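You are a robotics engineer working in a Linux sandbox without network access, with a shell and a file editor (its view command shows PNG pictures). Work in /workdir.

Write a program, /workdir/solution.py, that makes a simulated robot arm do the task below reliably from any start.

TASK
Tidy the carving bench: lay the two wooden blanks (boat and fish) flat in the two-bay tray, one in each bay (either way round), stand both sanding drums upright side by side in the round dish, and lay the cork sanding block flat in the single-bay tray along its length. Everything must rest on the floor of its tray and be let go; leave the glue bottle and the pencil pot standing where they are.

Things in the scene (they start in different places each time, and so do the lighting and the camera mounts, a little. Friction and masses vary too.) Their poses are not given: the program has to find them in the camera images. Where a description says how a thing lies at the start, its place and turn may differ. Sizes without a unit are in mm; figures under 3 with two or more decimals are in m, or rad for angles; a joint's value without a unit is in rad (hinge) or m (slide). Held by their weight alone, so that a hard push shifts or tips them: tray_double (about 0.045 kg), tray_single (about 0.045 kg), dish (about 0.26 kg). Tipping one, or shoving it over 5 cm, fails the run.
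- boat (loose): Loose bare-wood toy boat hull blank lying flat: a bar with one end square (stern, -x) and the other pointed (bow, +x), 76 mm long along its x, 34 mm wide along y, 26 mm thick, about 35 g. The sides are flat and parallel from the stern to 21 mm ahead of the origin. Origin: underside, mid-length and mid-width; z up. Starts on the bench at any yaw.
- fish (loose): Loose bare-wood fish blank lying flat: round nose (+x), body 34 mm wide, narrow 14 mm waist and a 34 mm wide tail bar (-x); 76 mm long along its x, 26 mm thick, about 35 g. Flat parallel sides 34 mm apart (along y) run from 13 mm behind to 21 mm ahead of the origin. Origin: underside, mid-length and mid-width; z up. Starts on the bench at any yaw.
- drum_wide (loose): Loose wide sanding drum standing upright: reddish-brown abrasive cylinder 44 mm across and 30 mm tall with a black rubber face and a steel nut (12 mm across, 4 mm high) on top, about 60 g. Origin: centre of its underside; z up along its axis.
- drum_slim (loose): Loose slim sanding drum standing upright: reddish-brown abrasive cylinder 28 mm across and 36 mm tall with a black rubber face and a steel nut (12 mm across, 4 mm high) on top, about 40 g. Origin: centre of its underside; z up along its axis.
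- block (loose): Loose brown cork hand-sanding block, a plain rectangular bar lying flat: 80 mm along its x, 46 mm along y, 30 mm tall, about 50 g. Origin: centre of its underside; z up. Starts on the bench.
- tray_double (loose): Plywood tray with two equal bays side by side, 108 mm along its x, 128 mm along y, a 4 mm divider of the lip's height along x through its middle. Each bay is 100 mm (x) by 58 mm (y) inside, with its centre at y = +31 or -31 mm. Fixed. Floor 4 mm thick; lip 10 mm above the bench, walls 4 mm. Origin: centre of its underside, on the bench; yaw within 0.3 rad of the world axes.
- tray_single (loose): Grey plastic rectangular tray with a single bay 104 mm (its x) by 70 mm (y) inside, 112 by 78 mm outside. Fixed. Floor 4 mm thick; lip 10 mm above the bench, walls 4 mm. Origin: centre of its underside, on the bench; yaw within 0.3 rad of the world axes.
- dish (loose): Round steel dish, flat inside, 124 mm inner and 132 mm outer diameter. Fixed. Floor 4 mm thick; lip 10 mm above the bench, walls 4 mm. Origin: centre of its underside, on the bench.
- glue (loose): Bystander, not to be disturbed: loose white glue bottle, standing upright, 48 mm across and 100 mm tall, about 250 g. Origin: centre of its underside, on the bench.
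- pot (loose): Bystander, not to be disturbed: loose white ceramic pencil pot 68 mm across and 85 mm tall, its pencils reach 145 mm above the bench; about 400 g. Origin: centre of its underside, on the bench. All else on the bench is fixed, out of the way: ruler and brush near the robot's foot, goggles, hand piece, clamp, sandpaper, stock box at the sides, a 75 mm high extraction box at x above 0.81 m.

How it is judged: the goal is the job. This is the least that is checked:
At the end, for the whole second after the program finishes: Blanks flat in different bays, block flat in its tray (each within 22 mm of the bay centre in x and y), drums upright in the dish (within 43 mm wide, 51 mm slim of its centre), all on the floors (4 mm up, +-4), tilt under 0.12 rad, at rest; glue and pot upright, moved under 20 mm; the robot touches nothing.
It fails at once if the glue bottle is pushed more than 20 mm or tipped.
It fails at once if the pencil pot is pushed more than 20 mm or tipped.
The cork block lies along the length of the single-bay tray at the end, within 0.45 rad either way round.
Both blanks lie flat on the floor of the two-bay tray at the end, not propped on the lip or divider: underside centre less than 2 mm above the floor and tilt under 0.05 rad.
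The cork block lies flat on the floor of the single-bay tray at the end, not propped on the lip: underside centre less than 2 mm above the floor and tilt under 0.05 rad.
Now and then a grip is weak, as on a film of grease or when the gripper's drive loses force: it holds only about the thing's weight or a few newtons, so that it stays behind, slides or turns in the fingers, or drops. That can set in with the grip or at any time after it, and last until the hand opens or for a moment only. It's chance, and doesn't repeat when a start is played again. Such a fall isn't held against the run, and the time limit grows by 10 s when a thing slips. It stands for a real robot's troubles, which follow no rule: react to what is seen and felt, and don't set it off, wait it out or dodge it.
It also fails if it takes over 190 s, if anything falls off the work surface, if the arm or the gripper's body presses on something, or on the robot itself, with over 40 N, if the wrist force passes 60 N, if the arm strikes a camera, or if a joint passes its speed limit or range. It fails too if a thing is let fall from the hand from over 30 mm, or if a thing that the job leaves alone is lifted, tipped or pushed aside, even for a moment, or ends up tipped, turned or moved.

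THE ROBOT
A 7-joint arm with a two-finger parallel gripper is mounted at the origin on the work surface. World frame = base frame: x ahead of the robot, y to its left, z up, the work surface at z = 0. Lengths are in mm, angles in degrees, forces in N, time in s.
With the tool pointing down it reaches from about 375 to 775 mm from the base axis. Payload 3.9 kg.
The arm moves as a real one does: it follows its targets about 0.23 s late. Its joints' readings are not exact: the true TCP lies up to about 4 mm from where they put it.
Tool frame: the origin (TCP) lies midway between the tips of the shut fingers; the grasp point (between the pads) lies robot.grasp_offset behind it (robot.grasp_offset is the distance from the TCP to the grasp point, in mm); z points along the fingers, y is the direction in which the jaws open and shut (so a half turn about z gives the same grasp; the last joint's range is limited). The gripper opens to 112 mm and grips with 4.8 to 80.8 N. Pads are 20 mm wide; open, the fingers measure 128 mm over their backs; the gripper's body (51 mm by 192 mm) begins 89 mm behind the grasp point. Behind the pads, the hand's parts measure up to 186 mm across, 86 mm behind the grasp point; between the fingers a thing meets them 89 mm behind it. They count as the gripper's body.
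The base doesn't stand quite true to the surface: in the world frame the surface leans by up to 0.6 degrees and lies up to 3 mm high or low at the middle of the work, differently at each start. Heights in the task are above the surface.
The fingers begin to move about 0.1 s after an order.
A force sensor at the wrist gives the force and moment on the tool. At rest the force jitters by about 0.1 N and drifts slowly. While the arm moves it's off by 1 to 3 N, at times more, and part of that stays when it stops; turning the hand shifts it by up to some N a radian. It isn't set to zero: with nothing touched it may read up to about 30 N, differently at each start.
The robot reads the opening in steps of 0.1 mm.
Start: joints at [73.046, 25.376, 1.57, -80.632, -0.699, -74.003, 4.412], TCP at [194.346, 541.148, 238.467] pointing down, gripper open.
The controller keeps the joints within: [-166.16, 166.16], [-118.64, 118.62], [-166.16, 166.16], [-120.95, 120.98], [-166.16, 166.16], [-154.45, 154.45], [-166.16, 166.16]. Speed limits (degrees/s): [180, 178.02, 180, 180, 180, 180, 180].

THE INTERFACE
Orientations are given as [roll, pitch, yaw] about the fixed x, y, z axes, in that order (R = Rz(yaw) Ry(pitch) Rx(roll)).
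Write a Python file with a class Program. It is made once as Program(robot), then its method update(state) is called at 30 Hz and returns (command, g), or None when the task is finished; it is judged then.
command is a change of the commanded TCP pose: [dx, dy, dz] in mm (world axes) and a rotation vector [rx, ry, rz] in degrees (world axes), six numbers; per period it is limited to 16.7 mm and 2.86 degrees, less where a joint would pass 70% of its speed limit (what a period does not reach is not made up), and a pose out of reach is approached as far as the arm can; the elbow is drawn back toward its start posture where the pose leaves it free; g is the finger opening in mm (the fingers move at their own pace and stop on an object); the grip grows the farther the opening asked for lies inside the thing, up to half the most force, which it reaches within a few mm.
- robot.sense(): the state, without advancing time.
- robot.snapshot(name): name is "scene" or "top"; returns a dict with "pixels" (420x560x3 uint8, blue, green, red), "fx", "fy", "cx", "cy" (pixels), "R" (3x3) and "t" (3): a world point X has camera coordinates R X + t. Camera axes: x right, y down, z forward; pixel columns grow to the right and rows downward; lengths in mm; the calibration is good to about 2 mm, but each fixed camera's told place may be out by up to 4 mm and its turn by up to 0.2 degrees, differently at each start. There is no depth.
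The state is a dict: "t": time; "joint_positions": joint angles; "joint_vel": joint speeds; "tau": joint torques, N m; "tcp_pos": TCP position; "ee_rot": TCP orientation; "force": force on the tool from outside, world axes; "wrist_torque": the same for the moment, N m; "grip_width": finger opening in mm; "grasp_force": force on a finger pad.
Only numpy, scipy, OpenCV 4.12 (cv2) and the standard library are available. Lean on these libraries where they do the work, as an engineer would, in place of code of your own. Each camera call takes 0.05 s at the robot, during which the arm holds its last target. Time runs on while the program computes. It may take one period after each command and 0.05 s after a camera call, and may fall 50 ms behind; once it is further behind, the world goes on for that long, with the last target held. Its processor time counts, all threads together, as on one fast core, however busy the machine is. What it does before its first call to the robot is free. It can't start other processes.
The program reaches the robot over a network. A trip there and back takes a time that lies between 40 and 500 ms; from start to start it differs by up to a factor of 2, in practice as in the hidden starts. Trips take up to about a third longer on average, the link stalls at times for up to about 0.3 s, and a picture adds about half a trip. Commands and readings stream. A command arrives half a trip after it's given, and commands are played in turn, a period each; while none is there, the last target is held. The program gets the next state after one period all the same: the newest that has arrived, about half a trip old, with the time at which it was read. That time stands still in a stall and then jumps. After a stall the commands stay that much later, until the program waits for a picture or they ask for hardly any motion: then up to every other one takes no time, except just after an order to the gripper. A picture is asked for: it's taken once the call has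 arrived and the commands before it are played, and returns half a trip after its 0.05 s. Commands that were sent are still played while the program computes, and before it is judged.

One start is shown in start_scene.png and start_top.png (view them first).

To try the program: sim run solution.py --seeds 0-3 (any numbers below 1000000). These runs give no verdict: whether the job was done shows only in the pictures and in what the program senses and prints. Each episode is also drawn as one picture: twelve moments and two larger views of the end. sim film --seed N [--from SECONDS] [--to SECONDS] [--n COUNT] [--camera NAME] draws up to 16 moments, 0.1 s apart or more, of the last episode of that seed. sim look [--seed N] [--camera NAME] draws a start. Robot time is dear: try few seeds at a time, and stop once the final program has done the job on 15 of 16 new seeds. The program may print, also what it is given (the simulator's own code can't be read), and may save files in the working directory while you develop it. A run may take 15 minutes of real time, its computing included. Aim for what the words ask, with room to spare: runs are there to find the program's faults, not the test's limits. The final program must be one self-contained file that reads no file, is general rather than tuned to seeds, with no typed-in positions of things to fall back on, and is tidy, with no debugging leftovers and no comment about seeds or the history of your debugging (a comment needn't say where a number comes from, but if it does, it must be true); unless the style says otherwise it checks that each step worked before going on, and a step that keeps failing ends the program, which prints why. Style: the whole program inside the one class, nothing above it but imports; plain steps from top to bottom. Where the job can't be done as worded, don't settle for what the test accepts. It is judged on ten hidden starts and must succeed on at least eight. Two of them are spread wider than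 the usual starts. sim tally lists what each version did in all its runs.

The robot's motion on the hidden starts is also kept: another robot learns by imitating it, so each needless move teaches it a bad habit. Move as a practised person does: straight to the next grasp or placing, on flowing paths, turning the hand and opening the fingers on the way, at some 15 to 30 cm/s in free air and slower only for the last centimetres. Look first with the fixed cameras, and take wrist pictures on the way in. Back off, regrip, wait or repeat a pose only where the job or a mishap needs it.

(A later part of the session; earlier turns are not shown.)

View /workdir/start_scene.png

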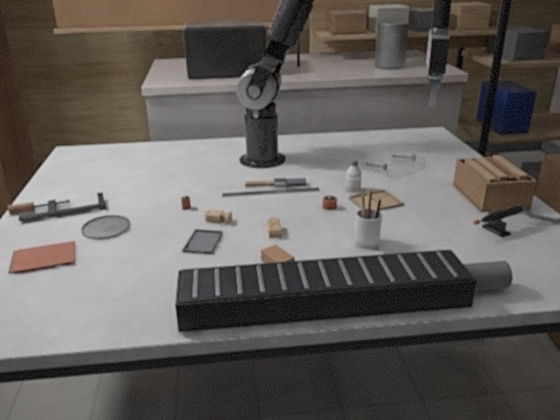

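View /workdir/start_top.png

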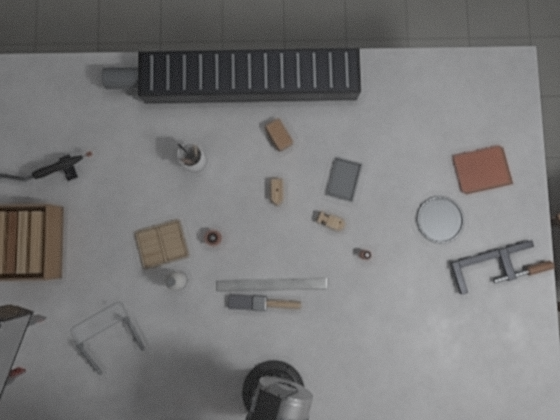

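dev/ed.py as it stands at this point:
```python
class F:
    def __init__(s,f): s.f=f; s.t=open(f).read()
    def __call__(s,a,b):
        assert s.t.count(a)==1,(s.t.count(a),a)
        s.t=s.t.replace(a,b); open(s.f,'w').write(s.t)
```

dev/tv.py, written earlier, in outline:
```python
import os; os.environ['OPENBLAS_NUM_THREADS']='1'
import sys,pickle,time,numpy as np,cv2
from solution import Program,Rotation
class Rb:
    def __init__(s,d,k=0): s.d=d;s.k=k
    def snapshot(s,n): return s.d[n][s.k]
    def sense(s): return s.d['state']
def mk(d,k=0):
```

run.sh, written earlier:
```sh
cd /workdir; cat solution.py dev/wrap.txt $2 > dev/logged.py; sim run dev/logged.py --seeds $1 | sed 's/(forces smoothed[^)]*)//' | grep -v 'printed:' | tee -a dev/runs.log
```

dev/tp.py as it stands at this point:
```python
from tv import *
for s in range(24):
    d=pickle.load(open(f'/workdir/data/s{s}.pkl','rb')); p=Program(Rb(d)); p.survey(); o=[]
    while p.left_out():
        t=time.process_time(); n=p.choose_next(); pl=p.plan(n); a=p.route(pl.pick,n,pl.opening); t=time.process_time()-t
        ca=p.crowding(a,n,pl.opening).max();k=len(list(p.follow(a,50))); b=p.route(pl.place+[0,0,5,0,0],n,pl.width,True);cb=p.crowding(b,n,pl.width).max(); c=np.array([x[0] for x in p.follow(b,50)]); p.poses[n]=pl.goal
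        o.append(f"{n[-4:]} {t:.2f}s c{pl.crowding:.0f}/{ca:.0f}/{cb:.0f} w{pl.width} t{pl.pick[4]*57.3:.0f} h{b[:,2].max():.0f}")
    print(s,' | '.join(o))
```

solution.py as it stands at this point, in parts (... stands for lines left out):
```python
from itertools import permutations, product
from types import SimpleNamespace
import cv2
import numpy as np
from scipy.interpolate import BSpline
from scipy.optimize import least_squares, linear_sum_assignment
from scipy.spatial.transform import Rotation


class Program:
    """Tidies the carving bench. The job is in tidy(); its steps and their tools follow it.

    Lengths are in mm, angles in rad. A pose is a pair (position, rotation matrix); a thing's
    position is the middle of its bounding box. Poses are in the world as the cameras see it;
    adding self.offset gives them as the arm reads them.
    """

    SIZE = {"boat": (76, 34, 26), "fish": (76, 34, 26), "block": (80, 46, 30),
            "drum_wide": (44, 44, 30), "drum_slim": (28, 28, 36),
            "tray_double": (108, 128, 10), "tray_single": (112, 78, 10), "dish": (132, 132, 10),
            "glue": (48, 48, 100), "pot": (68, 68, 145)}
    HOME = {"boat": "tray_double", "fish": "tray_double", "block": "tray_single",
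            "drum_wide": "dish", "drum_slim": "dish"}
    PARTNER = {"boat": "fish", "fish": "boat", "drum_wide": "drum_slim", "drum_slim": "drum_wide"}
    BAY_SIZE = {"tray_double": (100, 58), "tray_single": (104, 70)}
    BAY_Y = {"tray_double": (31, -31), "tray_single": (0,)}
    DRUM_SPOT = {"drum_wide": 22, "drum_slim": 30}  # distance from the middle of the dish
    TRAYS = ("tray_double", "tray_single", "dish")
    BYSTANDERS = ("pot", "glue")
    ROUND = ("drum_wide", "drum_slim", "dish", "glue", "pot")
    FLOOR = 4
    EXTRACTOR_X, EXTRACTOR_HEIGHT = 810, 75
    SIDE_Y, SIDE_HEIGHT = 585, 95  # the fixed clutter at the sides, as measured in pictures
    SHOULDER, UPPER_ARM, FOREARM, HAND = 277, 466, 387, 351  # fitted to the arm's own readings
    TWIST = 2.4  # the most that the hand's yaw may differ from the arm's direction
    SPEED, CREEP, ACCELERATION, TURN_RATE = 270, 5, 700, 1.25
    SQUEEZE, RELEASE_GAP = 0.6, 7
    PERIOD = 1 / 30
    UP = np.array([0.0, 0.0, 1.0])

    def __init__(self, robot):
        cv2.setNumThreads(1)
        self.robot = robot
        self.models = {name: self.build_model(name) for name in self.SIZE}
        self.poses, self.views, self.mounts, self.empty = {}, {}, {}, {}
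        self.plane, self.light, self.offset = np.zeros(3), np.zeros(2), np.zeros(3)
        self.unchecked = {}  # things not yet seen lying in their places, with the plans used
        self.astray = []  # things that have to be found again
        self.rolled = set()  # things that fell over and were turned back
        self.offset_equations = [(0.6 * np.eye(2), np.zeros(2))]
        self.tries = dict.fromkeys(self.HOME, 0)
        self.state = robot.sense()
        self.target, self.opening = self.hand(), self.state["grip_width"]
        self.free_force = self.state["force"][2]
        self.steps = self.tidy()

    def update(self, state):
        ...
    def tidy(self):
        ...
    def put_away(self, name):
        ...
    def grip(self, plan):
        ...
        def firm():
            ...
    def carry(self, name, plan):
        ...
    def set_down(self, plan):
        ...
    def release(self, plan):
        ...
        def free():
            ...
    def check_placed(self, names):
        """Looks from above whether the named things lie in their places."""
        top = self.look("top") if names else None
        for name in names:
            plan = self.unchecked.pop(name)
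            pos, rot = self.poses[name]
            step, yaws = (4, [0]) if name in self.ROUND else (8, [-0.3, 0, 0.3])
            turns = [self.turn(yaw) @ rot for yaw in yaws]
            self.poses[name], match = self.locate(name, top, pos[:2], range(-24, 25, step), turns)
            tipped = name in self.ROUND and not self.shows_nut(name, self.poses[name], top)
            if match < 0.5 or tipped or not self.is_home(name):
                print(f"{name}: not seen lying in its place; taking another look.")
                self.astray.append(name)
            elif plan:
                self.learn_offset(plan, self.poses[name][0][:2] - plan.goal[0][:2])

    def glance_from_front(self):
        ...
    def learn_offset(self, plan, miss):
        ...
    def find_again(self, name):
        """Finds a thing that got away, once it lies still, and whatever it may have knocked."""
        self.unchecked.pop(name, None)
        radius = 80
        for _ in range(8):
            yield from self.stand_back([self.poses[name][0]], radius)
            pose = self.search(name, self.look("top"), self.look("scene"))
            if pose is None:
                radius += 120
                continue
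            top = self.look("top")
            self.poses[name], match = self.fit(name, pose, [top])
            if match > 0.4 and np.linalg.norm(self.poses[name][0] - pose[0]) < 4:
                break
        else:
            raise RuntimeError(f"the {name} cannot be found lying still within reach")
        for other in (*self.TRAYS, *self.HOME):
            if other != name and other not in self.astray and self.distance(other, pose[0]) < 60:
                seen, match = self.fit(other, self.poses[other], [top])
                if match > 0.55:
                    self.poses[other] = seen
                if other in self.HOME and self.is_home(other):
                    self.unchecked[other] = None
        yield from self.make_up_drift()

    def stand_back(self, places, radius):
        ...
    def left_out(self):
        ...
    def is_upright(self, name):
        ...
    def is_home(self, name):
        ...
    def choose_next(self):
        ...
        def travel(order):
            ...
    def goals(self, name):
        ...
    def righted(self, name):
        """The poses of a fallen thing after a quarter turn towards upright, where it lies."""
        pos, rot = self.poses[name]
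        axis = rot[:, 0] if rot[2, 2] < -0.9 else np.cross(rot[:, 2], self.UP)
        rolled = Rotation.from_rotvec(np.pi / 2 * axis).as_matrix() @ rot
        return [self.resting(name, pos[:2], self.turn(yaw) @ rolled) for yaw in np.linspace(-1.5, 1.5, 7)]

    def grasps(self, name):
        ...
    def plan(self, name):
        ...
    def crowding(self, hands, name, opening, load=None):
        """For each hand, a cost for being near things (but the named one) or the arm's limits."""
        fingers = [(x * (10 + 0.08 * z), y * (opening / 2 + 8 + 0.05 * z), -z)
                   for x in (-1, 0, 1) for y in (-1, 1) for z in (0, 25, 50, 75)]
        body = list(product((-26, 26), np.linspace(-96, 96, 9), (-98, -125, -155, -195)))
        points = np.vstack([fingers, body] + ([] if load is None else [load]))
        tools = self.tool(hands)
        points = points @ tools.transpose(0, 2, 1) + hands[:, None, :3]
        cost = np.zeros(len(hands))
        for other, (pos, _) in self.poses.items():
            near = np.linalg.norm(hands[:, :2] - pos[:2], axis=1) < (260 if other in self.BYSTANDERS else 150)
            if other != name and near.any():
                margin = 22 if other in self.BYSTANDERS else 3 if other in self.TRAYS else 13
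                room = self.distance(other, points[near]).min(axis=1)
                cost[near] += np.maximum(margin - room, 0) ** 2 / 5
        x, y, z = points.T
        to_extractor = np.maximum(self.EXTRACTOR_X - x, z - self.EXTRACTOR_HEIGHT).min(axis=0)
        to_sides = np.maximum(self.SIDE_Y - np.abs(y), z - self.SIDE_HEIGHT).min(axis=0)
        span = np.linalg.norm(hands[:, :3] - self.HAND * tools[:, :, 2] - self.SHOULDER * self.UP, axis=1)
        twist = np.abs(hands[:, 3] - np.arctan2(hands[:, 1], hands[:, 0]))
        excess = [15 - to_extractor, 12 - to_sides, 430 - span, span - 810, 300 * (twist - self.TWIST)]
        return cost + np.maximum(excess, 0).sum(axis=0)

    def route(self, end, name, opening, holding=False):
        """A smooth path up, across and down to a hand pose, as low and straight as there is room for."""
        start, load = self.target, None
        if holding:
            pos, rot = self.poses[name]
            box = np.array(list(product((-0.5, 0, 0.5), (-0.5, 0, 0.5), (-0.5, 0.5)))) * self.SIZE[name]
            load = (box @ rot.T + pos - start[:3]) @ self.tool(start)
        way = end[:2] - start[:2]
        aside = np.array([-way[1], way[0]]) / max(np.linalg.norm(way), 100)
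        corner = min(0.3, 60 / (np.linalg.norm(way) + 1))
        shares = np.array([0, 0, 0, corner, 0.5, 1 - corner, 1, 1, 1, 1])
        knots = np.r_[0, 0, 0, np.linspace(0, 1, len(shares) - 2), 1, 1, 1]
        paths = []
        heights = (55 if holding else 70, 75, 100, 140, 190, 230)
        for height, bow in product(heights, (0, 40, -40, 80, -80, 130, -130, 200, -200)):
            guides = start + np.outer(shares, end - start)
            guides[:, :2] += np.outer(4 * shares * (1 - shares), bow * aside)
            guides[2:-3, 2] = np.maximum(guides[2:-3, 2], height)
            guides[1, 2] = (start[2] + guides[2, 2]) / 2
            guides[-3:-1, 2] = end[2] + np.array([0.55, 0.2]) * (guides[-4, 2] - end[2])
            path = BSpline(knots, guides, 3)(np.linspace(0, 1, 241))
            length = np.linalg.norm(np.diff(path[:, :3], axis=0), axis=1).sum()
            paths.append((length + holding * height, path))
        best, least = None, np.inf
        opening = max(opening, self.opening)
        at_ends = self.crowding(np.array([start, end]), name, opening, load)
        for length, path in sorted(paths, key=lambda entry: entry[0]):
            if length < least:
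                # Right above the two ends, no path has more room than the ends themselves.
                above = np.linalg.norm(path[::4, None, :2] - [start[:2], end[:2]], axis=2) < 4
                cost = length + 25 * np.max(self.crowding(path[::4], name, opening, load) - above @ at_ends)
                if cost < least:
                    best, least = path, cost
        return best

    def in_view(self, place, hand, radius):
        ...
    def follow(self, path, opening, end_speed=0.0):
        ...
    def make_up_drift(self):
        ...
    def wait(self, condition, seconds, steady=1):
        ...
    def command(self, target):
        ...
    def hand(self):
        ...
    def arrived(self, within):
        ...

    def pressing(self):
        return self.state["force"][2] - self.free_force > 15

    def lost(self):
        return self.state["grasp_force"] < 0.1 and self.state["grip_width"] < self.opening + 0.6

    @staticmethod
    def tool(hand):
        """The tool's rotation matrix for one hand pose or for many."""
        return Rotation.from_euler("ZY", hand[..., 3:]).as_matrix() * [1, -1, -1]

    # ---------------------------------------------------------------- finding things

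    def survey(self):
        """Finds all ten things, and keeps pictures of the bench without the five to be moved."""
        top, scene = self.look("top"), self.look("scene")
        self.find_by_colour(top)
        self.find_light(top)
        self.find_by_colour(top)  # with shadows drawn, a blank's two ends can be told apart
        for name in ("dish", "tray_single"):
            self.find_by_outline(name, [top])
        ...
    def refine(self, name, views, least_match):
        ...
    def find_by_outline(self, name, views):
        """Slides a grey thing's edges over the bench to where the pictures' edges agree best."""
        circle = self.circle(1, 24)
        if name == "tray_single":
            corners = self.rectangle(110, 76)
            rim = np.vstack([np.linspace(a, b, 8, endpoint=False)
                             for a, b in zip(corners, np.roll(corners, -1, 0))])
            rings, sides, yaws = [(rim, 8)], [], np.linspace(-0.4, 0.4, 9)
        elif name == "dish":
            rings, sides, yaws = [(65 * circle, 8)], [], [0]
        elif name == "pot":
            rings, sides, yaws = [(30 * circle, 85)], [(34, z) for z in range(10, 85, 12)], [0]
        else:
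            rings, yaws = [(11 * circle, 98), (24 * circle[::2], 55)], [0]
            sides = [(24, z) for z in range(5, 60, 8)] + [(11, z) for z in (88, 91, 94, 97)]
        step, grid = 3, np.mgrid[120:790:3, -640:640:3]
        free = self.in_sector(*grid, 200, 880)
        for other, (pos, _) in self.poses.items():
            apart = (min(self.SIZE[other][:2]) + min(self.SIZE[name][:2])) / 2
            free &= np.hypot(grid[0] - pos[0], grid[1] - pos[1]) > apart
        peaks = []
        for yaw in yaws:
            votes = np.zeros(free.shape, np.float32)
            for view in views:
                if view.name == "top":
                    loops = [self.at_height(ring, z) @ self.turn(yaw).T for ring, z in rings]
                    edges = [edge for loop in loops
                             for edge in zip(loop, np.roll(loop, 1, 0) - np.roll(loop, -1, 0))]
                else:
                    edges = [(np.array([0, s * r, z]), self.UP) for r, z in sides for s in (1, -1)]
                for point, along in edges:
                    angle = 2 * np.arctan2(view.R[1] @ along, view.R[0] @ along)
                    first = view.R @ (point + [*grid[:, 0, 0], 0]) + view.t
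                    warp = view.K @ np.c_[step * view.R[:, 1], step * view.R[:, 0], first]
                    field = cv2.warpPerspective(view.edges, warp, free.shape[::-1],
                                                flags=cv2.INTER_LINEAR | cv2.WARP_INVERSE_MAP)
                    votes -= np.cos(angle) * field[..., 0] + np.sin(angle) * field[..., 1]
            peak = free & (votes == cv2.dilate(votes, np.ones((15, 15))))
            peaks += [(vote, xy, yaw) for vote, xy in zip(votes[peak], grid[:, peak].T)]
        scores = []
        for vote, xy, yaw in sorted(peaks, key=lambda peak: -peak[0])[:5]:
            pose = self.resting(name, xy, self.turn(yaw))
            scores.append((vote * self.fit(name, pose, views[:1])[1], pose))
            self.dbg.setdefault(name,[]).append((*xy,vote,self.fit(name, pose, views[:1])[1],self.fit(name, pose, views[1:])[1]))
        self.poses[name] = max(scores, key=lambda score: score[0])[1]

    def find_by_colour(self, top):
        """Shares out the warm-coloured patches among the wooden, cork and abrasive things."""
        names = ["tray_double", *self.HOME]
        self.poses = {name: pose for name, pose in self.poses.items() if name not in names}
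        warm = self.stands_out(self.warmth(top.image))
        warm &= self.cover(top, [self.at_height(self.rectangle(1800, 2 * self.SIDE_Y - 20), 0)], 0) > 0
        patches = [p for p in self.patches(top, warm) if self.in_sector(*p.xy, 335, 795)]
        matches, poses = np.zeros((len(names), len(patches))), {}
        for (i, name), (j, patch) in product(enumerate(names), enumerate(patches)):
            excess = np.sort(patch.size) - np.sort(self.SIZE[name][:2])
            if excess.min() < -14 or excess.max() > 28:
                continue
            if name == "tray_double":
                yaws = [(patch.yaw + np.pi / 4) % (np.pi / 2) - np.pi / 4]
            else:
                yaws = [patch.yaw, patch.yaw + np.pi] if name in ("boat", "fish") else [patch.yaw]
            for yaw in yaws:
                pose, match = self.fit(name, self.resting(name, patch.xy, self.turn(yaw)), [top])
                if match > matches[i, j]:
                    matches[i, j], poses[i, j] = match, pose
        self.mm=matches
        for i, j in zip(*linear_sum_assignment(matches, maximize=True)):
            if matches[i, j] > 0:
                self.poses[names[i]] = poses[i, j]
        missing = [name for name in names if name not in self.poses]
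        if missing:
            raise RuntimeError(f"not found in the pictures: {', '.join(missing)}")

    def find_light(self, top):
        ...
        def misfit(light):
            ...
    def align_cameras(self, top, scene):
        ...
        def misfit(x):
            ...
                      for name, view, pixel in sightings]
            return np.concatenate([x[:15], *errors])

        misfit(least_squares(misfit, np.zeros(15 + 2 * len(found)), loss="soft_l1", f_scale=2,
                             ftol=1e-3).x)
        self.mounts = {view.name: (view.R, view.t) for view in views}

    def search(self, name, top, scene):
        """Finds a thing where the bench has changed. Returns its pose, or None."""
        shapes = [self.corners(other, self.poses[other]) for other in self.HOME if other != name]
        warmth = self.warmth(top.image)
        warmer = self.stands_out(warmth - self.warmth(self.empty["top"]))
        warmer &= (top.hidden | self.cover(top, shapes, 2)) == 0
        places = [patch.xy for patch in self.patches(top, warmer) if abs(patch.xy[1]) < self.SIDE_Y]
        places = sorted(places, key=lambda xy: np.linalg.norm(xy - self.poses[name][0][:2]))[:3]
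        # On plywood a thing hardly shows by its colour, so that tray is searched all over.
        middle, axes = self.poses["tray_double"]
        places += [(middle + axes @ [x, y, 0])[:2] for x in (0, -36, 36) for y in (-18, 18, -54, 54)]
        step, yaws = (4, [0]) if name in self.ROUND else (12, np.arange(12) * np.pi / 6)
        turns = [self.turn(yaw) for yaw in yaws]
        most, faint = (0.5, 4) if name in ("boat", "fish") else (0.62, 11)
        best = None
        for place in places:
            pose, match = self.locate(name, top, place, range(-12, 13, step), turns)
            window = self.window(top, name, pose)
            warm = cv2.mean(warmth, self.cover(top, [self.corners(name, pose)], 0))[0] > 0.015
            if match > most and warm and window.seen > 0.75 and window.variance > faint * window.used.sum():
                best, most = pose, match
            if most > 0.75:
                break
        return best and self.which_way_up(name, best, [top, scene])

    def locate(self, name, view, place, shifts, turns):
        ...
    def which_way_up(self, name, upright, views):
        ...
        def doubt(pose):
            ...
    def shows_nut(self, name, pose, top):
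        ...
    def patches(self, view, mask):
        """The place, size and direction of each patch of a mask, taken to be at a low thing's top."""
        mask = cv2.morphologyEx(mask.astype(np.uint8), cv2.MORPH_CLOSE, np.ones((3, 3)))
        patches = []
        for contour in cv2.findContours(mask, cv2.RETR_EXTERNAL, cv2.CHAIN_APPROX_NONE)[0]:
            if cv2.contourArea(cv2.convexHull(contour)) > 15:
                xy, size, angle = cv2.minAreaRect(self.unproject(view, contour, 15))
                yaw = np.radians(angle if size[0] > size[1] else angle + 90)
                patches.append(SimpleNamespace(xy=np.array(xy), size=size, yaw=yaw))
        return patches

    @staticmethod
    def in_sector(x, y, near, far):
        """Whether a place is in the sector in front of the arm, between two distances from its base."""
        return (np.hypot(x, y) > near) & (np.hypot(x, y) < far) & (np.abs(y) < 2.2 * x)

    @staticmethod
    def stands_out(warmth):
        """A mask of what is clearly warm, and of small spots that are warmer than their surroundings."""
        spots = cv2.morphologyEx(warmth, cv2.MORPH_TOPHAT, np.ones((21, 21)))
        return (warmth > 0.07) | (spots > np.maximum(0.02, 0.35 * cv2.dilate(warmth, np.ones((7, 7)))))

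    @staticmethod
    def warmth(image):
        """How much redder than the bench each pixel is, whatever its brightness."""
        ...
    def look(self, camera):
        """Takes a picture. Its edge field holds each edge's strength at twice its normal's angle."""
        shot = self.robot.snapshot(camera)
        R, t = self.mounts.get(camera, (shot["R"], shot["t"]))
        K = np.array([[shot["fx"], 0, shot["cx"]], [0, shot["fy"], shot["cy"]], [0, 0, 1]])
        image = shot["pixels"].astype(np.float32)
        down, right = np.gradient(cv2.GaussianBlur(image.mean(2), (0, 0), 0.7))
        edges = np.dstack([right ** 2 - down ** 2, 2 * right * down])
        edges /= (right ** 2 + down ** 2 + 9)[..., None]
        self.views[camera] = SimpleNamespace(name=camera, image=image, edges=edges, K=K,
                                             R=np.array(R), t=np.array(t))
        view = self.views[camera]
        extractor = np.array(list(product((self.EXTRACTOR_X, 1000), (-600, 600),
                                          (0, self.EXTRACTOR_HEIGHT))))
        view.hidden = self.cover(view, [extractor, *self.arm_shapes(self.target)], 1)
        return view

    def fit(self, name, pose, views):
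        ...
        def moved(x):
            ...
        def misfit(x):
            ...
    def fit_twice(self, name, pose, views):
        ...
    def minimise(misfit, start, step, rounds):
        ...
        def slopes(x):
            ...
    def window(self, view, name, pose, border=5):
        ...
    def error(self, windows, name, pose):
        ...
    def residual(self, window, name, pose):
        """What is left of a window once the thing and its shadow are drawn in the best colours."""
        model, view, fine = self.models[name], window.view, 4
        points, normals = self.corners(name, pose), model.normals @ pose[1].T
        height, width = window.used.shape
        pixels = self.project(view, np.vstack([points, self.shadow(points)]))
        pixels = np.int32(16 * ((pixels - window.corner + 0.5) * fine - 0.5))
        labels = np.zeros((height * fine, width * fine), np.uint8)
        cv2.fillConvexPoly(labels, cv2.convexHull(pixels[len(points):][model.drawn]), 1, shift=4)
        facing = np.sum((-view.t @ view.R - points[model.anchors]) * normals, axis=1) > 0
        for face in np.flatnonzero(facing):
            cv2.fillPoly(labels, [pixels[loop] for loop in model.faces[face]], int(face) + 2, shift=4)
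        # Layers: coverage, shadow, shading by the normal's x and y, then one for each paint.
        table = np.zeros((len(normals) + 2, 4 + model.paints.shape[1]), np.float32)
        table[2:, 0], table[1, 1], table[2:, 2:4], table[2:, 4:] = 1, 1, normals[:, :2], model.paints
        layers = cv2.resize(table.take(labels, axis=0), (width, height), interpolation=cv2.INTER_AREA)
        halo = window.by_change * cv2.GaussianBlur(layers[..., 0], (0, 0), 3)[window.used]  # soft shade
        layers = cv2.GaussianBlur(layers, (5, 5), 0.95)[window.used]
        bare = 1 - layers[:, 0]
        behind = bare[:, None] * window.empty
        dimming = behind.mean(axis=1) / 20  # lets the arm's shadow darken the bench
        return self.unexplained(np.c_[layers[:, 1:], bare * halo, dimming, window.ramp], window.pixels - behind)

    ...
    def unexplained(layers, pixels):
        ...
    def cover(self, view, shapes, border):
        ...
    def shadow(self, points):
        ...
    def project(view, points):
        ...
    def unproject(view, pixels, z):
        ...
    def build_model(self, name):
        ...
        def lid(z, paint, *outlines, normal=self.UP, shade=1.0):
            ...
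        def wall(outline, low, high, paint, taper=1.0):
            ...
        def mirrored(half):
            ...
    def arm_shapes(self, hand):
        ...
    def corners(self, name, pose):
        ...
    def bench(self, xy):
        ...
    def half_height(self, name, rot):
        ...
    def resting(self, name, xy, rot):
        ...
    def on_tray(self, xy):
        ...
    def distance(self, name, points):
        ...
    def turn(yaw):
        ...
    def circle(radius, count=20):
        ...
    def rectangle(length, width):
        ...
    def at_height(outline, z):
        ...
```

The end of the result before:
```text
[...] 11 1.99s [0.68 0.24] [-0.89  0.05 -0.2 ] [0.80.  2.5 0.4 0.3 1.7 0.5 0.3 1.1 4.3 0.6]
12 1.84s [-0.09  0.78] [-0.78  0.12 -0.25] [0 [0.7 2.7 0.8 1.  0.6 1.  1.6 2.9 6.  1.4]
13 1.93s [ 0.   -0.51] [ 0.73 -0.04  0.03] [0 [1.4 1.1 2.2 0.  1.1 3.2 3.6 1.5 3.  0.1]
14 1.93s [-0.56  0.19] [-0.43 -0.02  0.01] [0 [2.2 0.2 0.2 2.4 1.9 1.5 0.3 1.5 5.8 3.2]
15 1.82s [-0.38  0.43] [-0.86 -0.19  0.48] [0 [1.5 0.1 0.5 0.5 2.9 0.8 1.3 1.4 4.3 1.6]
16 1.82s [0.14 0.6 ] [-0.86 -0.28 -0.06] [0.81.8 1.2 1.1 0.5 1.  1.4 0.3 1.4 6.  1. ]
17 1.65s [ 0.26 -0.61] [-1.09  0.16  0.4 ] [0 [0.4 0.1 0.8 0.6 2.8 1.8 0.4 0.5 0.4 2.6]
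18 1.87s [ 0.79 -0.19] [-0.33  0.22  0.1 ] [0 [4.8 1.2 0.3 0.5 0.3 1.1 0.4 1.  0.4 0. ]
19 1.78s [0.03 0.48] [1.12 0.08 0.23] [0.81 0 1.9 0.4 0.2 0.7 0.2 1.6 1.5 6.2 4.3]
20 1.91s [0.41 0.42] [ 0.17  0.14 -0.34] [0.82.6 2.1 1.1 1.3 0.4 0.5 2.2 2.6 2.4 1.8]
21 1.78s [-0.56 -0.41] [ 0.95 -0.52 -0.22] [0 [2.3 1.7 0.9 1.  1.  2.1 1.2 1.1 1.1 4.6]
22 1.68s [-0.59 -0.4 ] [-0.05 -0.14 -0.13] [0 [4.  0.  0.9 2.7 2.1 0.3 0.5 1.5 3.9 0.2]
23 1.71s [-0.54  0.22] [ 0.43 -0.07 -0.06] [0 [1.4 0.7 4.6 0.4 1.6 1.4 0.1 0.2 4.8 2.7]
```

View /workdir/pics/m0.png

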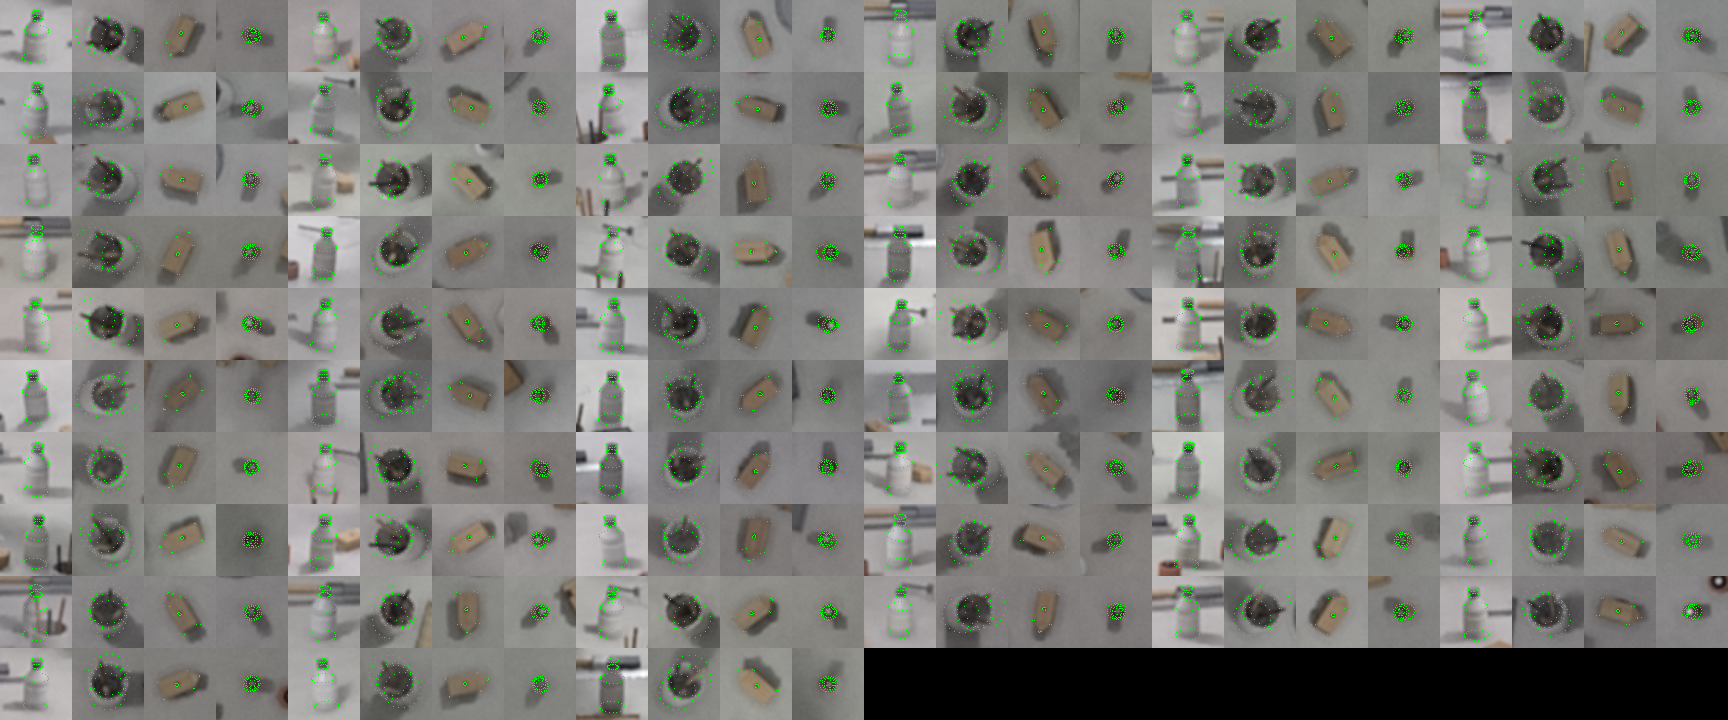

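```bash
cd /workdir; python3 - <<'E'
import sys; sys.path.insert(0,'dev')
from ed import F
r=F('solution.py')
r('''                if match > matches[i, j]:
''','''                drawn = self.cover(top, [self.corners(name, pose)], 0)
                match *= np.sqrt((drawn & patch.mask).sum() / (drawn | patch.mask).sum())
                if match > matches[i, j]:
''')
r('''            if cv2.contourArea(cv2.convexHull(contour)) > 15:
''','''            hull = cv2.convexHull(contour)
            if cv2.contourArea(hull) > 15:
''')
r("size=size, yaw=yaw))","size=size, yaw=yaw,\n                                               mask=cv2.fillConvexPoly(np.zeros_like(mask), hull, 1)))")
r('''        peaks = []
''','''        known = [self.corners(other, pose) for other, pose in self.poses.items()]
        fields = [self.edge_field(view.image) * (self.cover(view, known, 1) == 0)[..., None] for view in views]
        peaks = []
''')
r('''            for view in views:
                if view.name == "top":''','''            for view, field in zip(views, fields):
                if view.name == "top":''')
r('''field = cv2.warpPerspective(view.edges, warp, free.shape[::-1],
                                                flags''','''seen = cv2.warpPerspective(field, warp, free.shape[::-1],
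                                               flags''')
r("field[..., 0] + np.sin(angle) * field[..., 1]","seen[..., 0] + np.sin(angle) * seen[..., 1]")
i=r.t.index('        """Takes a picture.'); j=r.t.index("        extractor = np")
r(r.t[i:j],'''        """Takes a picture, and marks what the arm and the extraction box hide in it."""
        shot = self.robot.snapshot(camera)
        R, t = self.mounts.get(camera, (np.array(shot["R"]), np.array(shot["t"])))
        K = np.array([[shot["fx"], 0, shot["cx"]], [0, shot["fy"], shot["cy"]], [0, 0, 1]])
        view = SimpleNamespace(name=camera, image=shot["pixels"].astype(np.float32), K=K, R=R, t=t)
        self.views[camera] = view
''')
r('''    @staticmethod
    def stands_out''','''    @staticmethod
    def edge_field(image):
        """Each edge's strength (0 to 1) as a vector at twice its normal's angle, so sign plays no part."""
        down, right = np.gradient(cv2.GaussianBlur(image.mean(2), (0, 0), 0.7))
        field = np.dstack([right ** 2 - down ** 2, 2 * right * down])
        return field / (right ** 2 + down ** 2 + 9)[..., None]

    @staticmethod
    def stands_out''')
r=F('dev/t9.py'); r("ok=[r for","pickle.dump({r[0]:r[4] for r in R},open('/tmp/P%s.pkl'%len(sys.argv),'wb'))\nok=[r for")
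E
python3 dev/t9.py 2>&1 | grep -v WARN; cp solution.py /tmp/new.py; cp solution.py.bak solution.py; python3 dev/t9.py x >/dev/null 2>&1;  sed -e '/self.dbg/d' -e '/self.mm=/d' /tmp/new.py > solution.py; rm solution.py.bak
python3 -c "
import pickle,numpy as np
a,b=[pickle.load(open(f'/tmp/P{i}.pkl','rb')) for i in(1,2)]
print('changed',[(s,n,np.linalg.norm(a[s][n]-b[s][n]).round()) for s in a for n in a[s] if np.linalg.norm(a[s][n]-b[s][n])>3])"
cat > dev/tp.py <<'E'
from tv import *
from multiprocessing import Pool
from itertools import product
def room(p,path,op):
    pts=np.array([(x*10,y*(op/2+8),-z) for x in(-1,0,1) for y in(-1,1) for z in range(0,100,10)]+list(product((-25.5,0,25.5),np.linspace(-96,96,21),(-100,-110,-120,-135,-150,-170,-195))))
    P=pts@p.tool(path).transpose(0,2,1)+path[:,None,:3]; return min(p.distance(b,P).min() for b in p.BYSTANDERS)
def sim(p,tag):
    o=[]
    while p.left_out():
        n=p.choose_next(); p.tries[n]+=1
        try: pl=p.plan(n)
        except RuntimeError as e: return [f'{tag} FAIL {n} {p.poses[n][0]} {p.poses[p.HOME[n]][0]} pot {p.poses["pot"][0]} glue {p.poses["glue"][0]}']
        a=p.route(pl.pick,n,pl.opening); ra=room(p,a[30:],pl.opening); p.target=a[-1]; p.opening=pl.width; b=p.route(pl.place,n,pl.width,True); rb=room(p,b,pl.width); cb=p.crowding(b,n,pl.width).max(); p.target=b[-1]; p.poses[n]=pl.goal
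        if min(ra,rb)<11 or cb>40: o.append(f"{tag} {n} crowd {pl.crowding:.0f}/{cb:.0f} room {ra:.0f} {rb:.0f} tilt {pl.pick[4]*57.3:.0f} {pl.pick[:2]} {pl.place[:2]}")
    return o
def go(s):
    d=pickle.load(open(f'/workdir/data/s{s}.pkl','rb')); p=mk(d); p.survey(); P=dict(p.poses); o=sim(p,s); rg=np.random.default_rng(s)
    for k in range(2):
        p=mk(d)
        for n in P:
            lo,hi=(400,640) if n[:4] in('boat','fish','drum') else (350,560) if n=='glue' else (560,790) if n=='pot' else (490,745)
            while 1:
                r,a=rg.uniform(lo,hi),rg.uniform(-.95,.95); xy=r*np.array([np.cos(a),np.sin(a)]); R=lambda m:p.SIZE[m][0]/2 if m in p.ROUND else np.hypot(*p.SIZE[m][:2])/2
                if abs(xy[1])+R(n)<590 and all(np.linalg.norm(xy-q[0][:2])>R(n)+R(m)+12 for m,q in p.poses.items()): break
            p.poses[n]=(np.r_[xy,p.SIZE[n][2]/2],P[n][1])
        o+=sim(p,f'wide{s}')
    return o
for o in sorted(sum(Pool(4).map(go,[*range(80),103]),[])): print(o)
E
python3 dev/tp.py 2>&1 | grep -v WARN
```

```text
6 margin 1 0.12 [0.8  0.   0.6  0.   0.46 0.   0.45]
6 margin 2 0.12 [0.73 0.   0.66 0.   0.47 0.   0.36]
7 margin 1 0.11 [0.   0.   0.7  0.81 0.   0.5  0.   0.  ]
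7 margin 2 0.11 [0.   0.   0.77 0.76 0.   0.52 0.   0.  ]
20 margin 1 0.10 [0.   0.   0.74 0.67 0.43 0.   0.49]
20 margin 2 0.10 [0.   0.   0.7  0.73 0.34 0.   0.5 ]
21 margin 1 0.10 [0.   0.   0.67 0.77 0.   0.61 0.   0.  ]
21 margin 2 0.10 [0.   0.   0.73 0.73 0.   0.67 0.   0.  ]
9 margin 1 0.08 [0.77 0.   0.74 0.   0.   0.31 0.   0.57]
9 margin 2 0.08 [0.76 0.   0.65 0.   0.   0.35 0.   0.58]
15 margin 1 0.09 [0.   0.79 0.72 0.   0.   0.   0.49]
15 margin 2 0.09 [0.   0.77 0.79 0.   0.   0.   0.51]
26 margin 1 0.11 [0.   0.81 0.75 0.   0.38 0.   0.63]
26 margin 2 0.11 [0.   0.74 0.79 0.   0.31 0.   0.66]
38 margin 1 0.09 [0.61 0.74 0.   0.   0.5  0.   0.53]
35 margin 1 0.12 [0.71 0.   0.   0.83 0.   0.42 0.59]
35 margin 2 0.12 [0.8  0.   0.   0.8  0.   0.43 0.59]
66 pot [609.   209.    23.36   0.7    0.56] [657.   197.    21.69   0.59   0.53]
55 margin 1 0.07 [0.81 0.   0.   0.59 0.81 0.46 0.  ]
55 margin 2 0.07 [0.84 0.   0.   0.65 0.78 0.39 0.  ]
57 margin 1 0.08 [0.   0.75 0.   0.58 0.77 0.   0.   0.52]
57 margin 2 0.08 [0.   0.71 0.   0.63 0.82 0.   0.   0.44]
64 margin 1 0.11 [0.   0.65 0.73 0.   0.   0.3  0.6 ]
64 margin 2 0.11 [0.   0.74 0.72 0.   0.   0.38 0.6 ]
30 None [0.89 0.84 0.94 0.97 0.91 0.94 0.97 0.89 0.87 0.64]
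57 None [0.83 0.86 0.94 0.96 0.96 0.86 0.95 0.9  0.57 0.62]
103 None [0.9  0.74 0.92 0.96 0.89 0.74 0.95 0.79 0.56 0.63]
[0.66 0.68 0.8  0.91 0.86 0.62 0.84 0.61 0.42 0.46]
boat [ 422.  613.  -50.   51.  304. -384.  421.]
fish [ 426.  618.  -51.   51.  281. -423.  421.]
block [ 512.  721.  -50.   47.  399. -477.  500.]
drum_wide [ 418.  601.  -51.   50.  271. -407.  411.]
drum_slim [ 421.  588.  -47.   51.  283. -410.  392.]
tray_double [ 518.  721.  -48.   47.  421. -514.  491.]
tray_single [ 507.  716.  -47.   45.  396. -484.  461.]
dish [ 473.  720.  -45.   49.  398. -456.  491.]
glue [ 333.  536.  -50.   45.  267. -356.  342.]
pot [ 571.  796.  -38.   41.  482. -404.  444.]
changed [(57, 'boat', np.float64(6.0))]
5 drum_slim crowd 0/0 room 4 63 tilt 0 [423.97 185.74] [683.23 166.31]
wide23 boat crowd 31/31 room 521 3 tilt 0 [ 322.08 -298.37] [646.47 209.5 ]
wide26 drum_slim crowd 0/1 room 3 20 tilt 15 [418.15 326.92] [437.85 473.32]
wide32 fish crowd 3/3 room 11 11 tilt 0 [342.8  444.58] [516.49 103.82]
wide47 boat crowd 8/8 room 9 9 tilt 15 [400.96 100.89] [520.86 446.65]
wide64 fish crowd 5/5 room 8 8 tilt -15 [348.85 234.35] [537.75 450.84]
wide8 drum_wide crowd 0/0 room 7 25 tilt 0 [ 400.64 -457.45] [523.61 107.43]
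wide8 fish crowd 9/9 room 8 8 tilt 15 [ 409.32 -137.62] [582.55 -88.17]
```

```bash
cd /workdir; python3 - <<'E'
import sys; sys.path.insert(0,'dev')
from ed import F
r=F('solution.py')
def between(a,b,new):
    i=r.t.index(a); j=r.t.index(b,i); r(r.t[i:j],new)
r("product((-26, 26), np.linspace(-96, 96, 9), (-98, -125, -155, -195))","product((-26, 0, 26), np.linspace(-96, 96, 11), (-98, -115, -135, -160, -195))")
r('''            path = BSpline(knots, guides, 3)(np.linspace(0, 1, 241))
            length = np.linalg.norm(np.diff(path[:, :3], axis=0), axis=1).sum()
            paths.append((length + holding * height, path))
''','''            curve, stations = BSpline(knots, guides, 3), np.linspace(0, 1, 301)
            along = np.r_[0, np.linalg.norm(np.diff(curve(stations)[:, :3], axis=0), axis=1).cumsum()]
            path = curve(np.interp(stations, along / along[-1], stations))
            paths.append((along[-1] + holding * height, path))
''')
r("path[::4, None","path[::3, None"); r("path[::4], name","path[::3], name")
r('''            pos, rot = self.poses[name]
            step, yaws = (4, [0]) if name in self.ROUND else (8, [-0.3, 0, 0.3])
            turns = [self.turn(yaw) @ rot for yaw in yaws]
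            self.poses[name], match = self.locate(name, top, pos[:2], range(-24, 25, step), turns)
            tipped = name in self.ROUND and not self.shows_nut(name, self.poses[name], top)
            if match < 0.5 or tipped or not self.is_home(name):
''','''            if not (self.confirm(name, top) and self.is_home(name)):
''')
r('''    def search(self''','''    def confirm(self, name, top):
        """Updates the pose of a thing that should be about where it was. Returns whether it is there."""
        pos, rot = self.poses[name]
        step, yaws = (4, [0]) if name in self.ROUND else (8, [-0.3, 0, 0.3])
        turns = [self.turn(yaw) @ rot for yaw in yaws]
        self.poses[name], match = self.locate(name, top, pos[:2], range(-24, 25, step), turns)
        if name in self.ROUND and self.is_upright(name) and not self.shows_nut(name, self.poses[name], top):
            return False
        return match > 0.5

    def search(self''')
between("        for other in (*self.TRAYS, *self.HOME):\n            if other != name and other not in self.astray","        yield from self.make_up_drift",'''        near = [other for other in self.poses
                if other != name and other not in self.astray and self.distance(other, pose[0]) < 50]
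        for other in near:
            if other in self.TRAYS:
                seen, match = self.fit(other, self.poses[other], [top])
                if match > 0.55:
                    self.poses[other] = seen
            elif other in self.HOME and not self.confirm(other, top):
                self.astray.append(other)
''')
r('''        radius = 80
        for _ in range(8):
''','''        radius = 80
        while self.searches[name] < 12:
            self.searches[name] += 1
''')
r("self.tries = dict.fromkeys(self.HOME, 0)","self.tries, self.searches = dict.fromkeys(self.HOME, 0), dict.fromkeys(self.HOME, 0)")
r("cannot be found lying still within reach","is not seen lying still after twelve searches")
r('''        return self.unexplained(np.c_[layers[:, 1:], bare * halo, dimming, window.ramp], window.pixels - behind)''','''        layers = np.c_[layers[:, 1:], bare * halo, dimming, window.ramp]
        return self.unexplained(layers, window.pixels - behind)''')
r('''    position is the middle of its bounding box. Poses are in the world as the cameras see it;
    adding self.offset gives them as the arm reads them.
''','''    position is the middle of its bounding box. A hand pose is [x, y, z, yaw, tilt] of the TCP.
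    All are in the world as the cameras see it; adding self.offset gives what the arm reads.
''')
r("    SPEED, CREEP, ACCELERATION, TURN_RATE = 270, 5, 700, 1.25","    SPEED, CREEP, ACCELERATION, TURN_RATE = 270, 5, 700, 1.25  # mm/s, mm/s, mm/s^2, rad/s")
r("= 0.6, 7","= 0.6, 7  # opening below and above a thing's width")
E
python3 dev/tp.py 2>&1 | grep -v WARN
cat > dev/x_drop.txt <<'E'
_Q=Program
class Program(_Q):
    drop=None
    def route(s,end,n,o,holding=False):
        p=super().route(end,n,o,holding); s.drop=None
        if holding and s.tries[n]==1:
            d=np.linalg.norm(p[:,:2]-p[0,:2],axis=1); q=p.copy(); q[:,2]=np.minimum(q[:,2],p[0,2]+22)
            if all(np.linalg.norm(q[:,:2]-s.poses[m][0][:2],axis=1).min()>(150 if m in s.BYSTANDERS else 75) for m in (*s.HOME,*s.BYSTANDERS) if m!=n) and d[-1]>150: s.drop=p[-1,:2]; print('  DROP',n); return q
        return p
    def command(s,t):
        c,g=super().command(t)
        if s.drop is not None and s.ph=='carry' and 25<np.linalg.norm(t[:2]-s.drop)<75: g+=10
        return c,g
E
bash dev/run.sh 30,57,103,38 dev/x_drop.txt
```

```text
43 drum_wide crowd 0/0 room 6 28 tilt 0 [363.8  267.91] [ 492.99 -308.39]
5 drum_slim crowd 0/0 room 4 63 tilt 0 [423.97 185.74] [683.23 166.31]
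wide8 drum_wide crowd 0/0 room 7 25 tilt 0 [ 400.64 -457.45] [523.61 107.43]
seed 30: ran (45.04 s, 2.6 s of it while the program computed)
  peaks : {'wrist_N': 27.22, 'joint_speed': 0.32}
      DROP fish
    fish: it slipped out of the fingers; taking another look.
      search fish 27.9 (array([ 470.8, -200.1,   12.4]), array([0., 0., 1.]))
    35.1 plan fish cost 2.4 crowd 2.2 w 34 o 64 [ 470.8 -200.1    9.9    9.8    0. ] [ 481.  -334.    14.5   16.2   -0. ]
    The bench is tidy.
    END r450058537 boat [ 2.2 31.4] -0d m0.84 | fish [ -0.2 -30.4] 1d m0.83 | block [3.4 2.1] 0d m0.95 | drum_wide r23 m0.93 | drum_slim r28 m0.90
seed 57: ran (48.84 s, 2.13 s of it while the program computed)
  peaks : {'wrist_N': 27.63, 'joint_speed': 0.42}
      miss [-1.6  6.1] match 0.96 off [-0.5 -3.9]
      DROP drum_wide
    drum_wide: it slipped out of the fingers; taking another look.
      search drum_wide 25.1 (array([532.4, 155.4,  15.4]), array([0., 0., 1.]))
    31.7 plan drum_wide cost 1.5 crowd 0.0 w 44 o 74 [532.4 155.4  10.9   0.    0. ] [605.8 105.9  15.   60.   -0. ]
      miss [-6.5  3.2] match 0.92 off [ 2.2 -4.9]
    The bench is tidy.
    END r449363308 boat [-0.8 31.5] 0d m0.86 | fish [  0.7 -31. ] 0d m0.78 | block [0.7 6.4] 0d m0.92 | drum_wide r24 m0.91 | drum_slim r31 m0.92
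seed 103: ran (53.3 s, 3.24 s of it while the program computed)
  peaks : {'wrist_N': 37.15, 'joint_speed': 0.32}
      miss [-0.1  4.5] match 0.94 off [ 1.5 -0.9]
    17.3 plan fish cost 8.5 crowd 0.2 w 34 o 64 [ 501.3 -217.7   11.7  100.6   30. ] [548.8  44.6  15.8  -5.3  30. ]
      DROP block
    block: it slipped out of the fingers; taking another look.
      search block 33.5 None
      search block 36.1 (array([596.8, 259.3,  14. ]), array([0., 0., 1.]))
    37.0 plan block cost 2.1 crowd 1.4 w 46 o 76 [595.9 259.    9.5 -26.8   0. ] [620.9 169.1  13.6 -15.1  -0. ]
    The bench is tidy.
    END r453366328 boat [  3.7 -30.8] 1d m0.84 | fish [-2.2 32.9] 0d m0.85 | block [ 1.  -2.7] -0d m0.96 | drum_wide r22 m0.91 | drum_slim r32 m0.93
seed 38: ran (62.49 s, 2.6 s of it while the program computed)
  peaks : {'wrist_N': 29.55, 'joint_speed': 0.45}
      DROP drum_slim
    drum_slim: it slipped out of the fingers; taking another look.
      search drum_slim 14.6 (array([600.1,  -1.9,  14.9]), array([0., 1., 0.]))
    15.8 plan drum_slim cost 14.5 crowd 7.0 w 28 o 42 [599.1  -0.1  14.9 -36.2  45. ] [599.   -0.1  18.9 -64.9 -45. ]
      search drum_slim 30.9 (array([601. ,  -6.2,  18.9]), array([0., 0., 1.]))
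    44.8 plan drum_slim cost 1.9 crowd 0.4 w 28 o 58 [601.   -6.2  11.4  60.    0. ] [549.1 -94.   16.   30.   -0. ]
    The bench is tidy.
    END r459738994 boat [ 0.4 35.1] -1d m0.82 | fish [  1.2 -30.3] -1d m0.81 | block [ 0.5 -0.8] 0d m0.95 | drum_wide r22 m0.92 | drum_slim r28 m0.92
seed 30 drawn, picture: /workdir/pics/film_119_30.png
seed 38 drawn, picture: /workdir/pics/film_119_38.png
seed 57 drawn, picture: /workdir/pics/film_119_57.png
seed 103 drawn, picture: /workdir/pics/film_119_103.png
4 run
```

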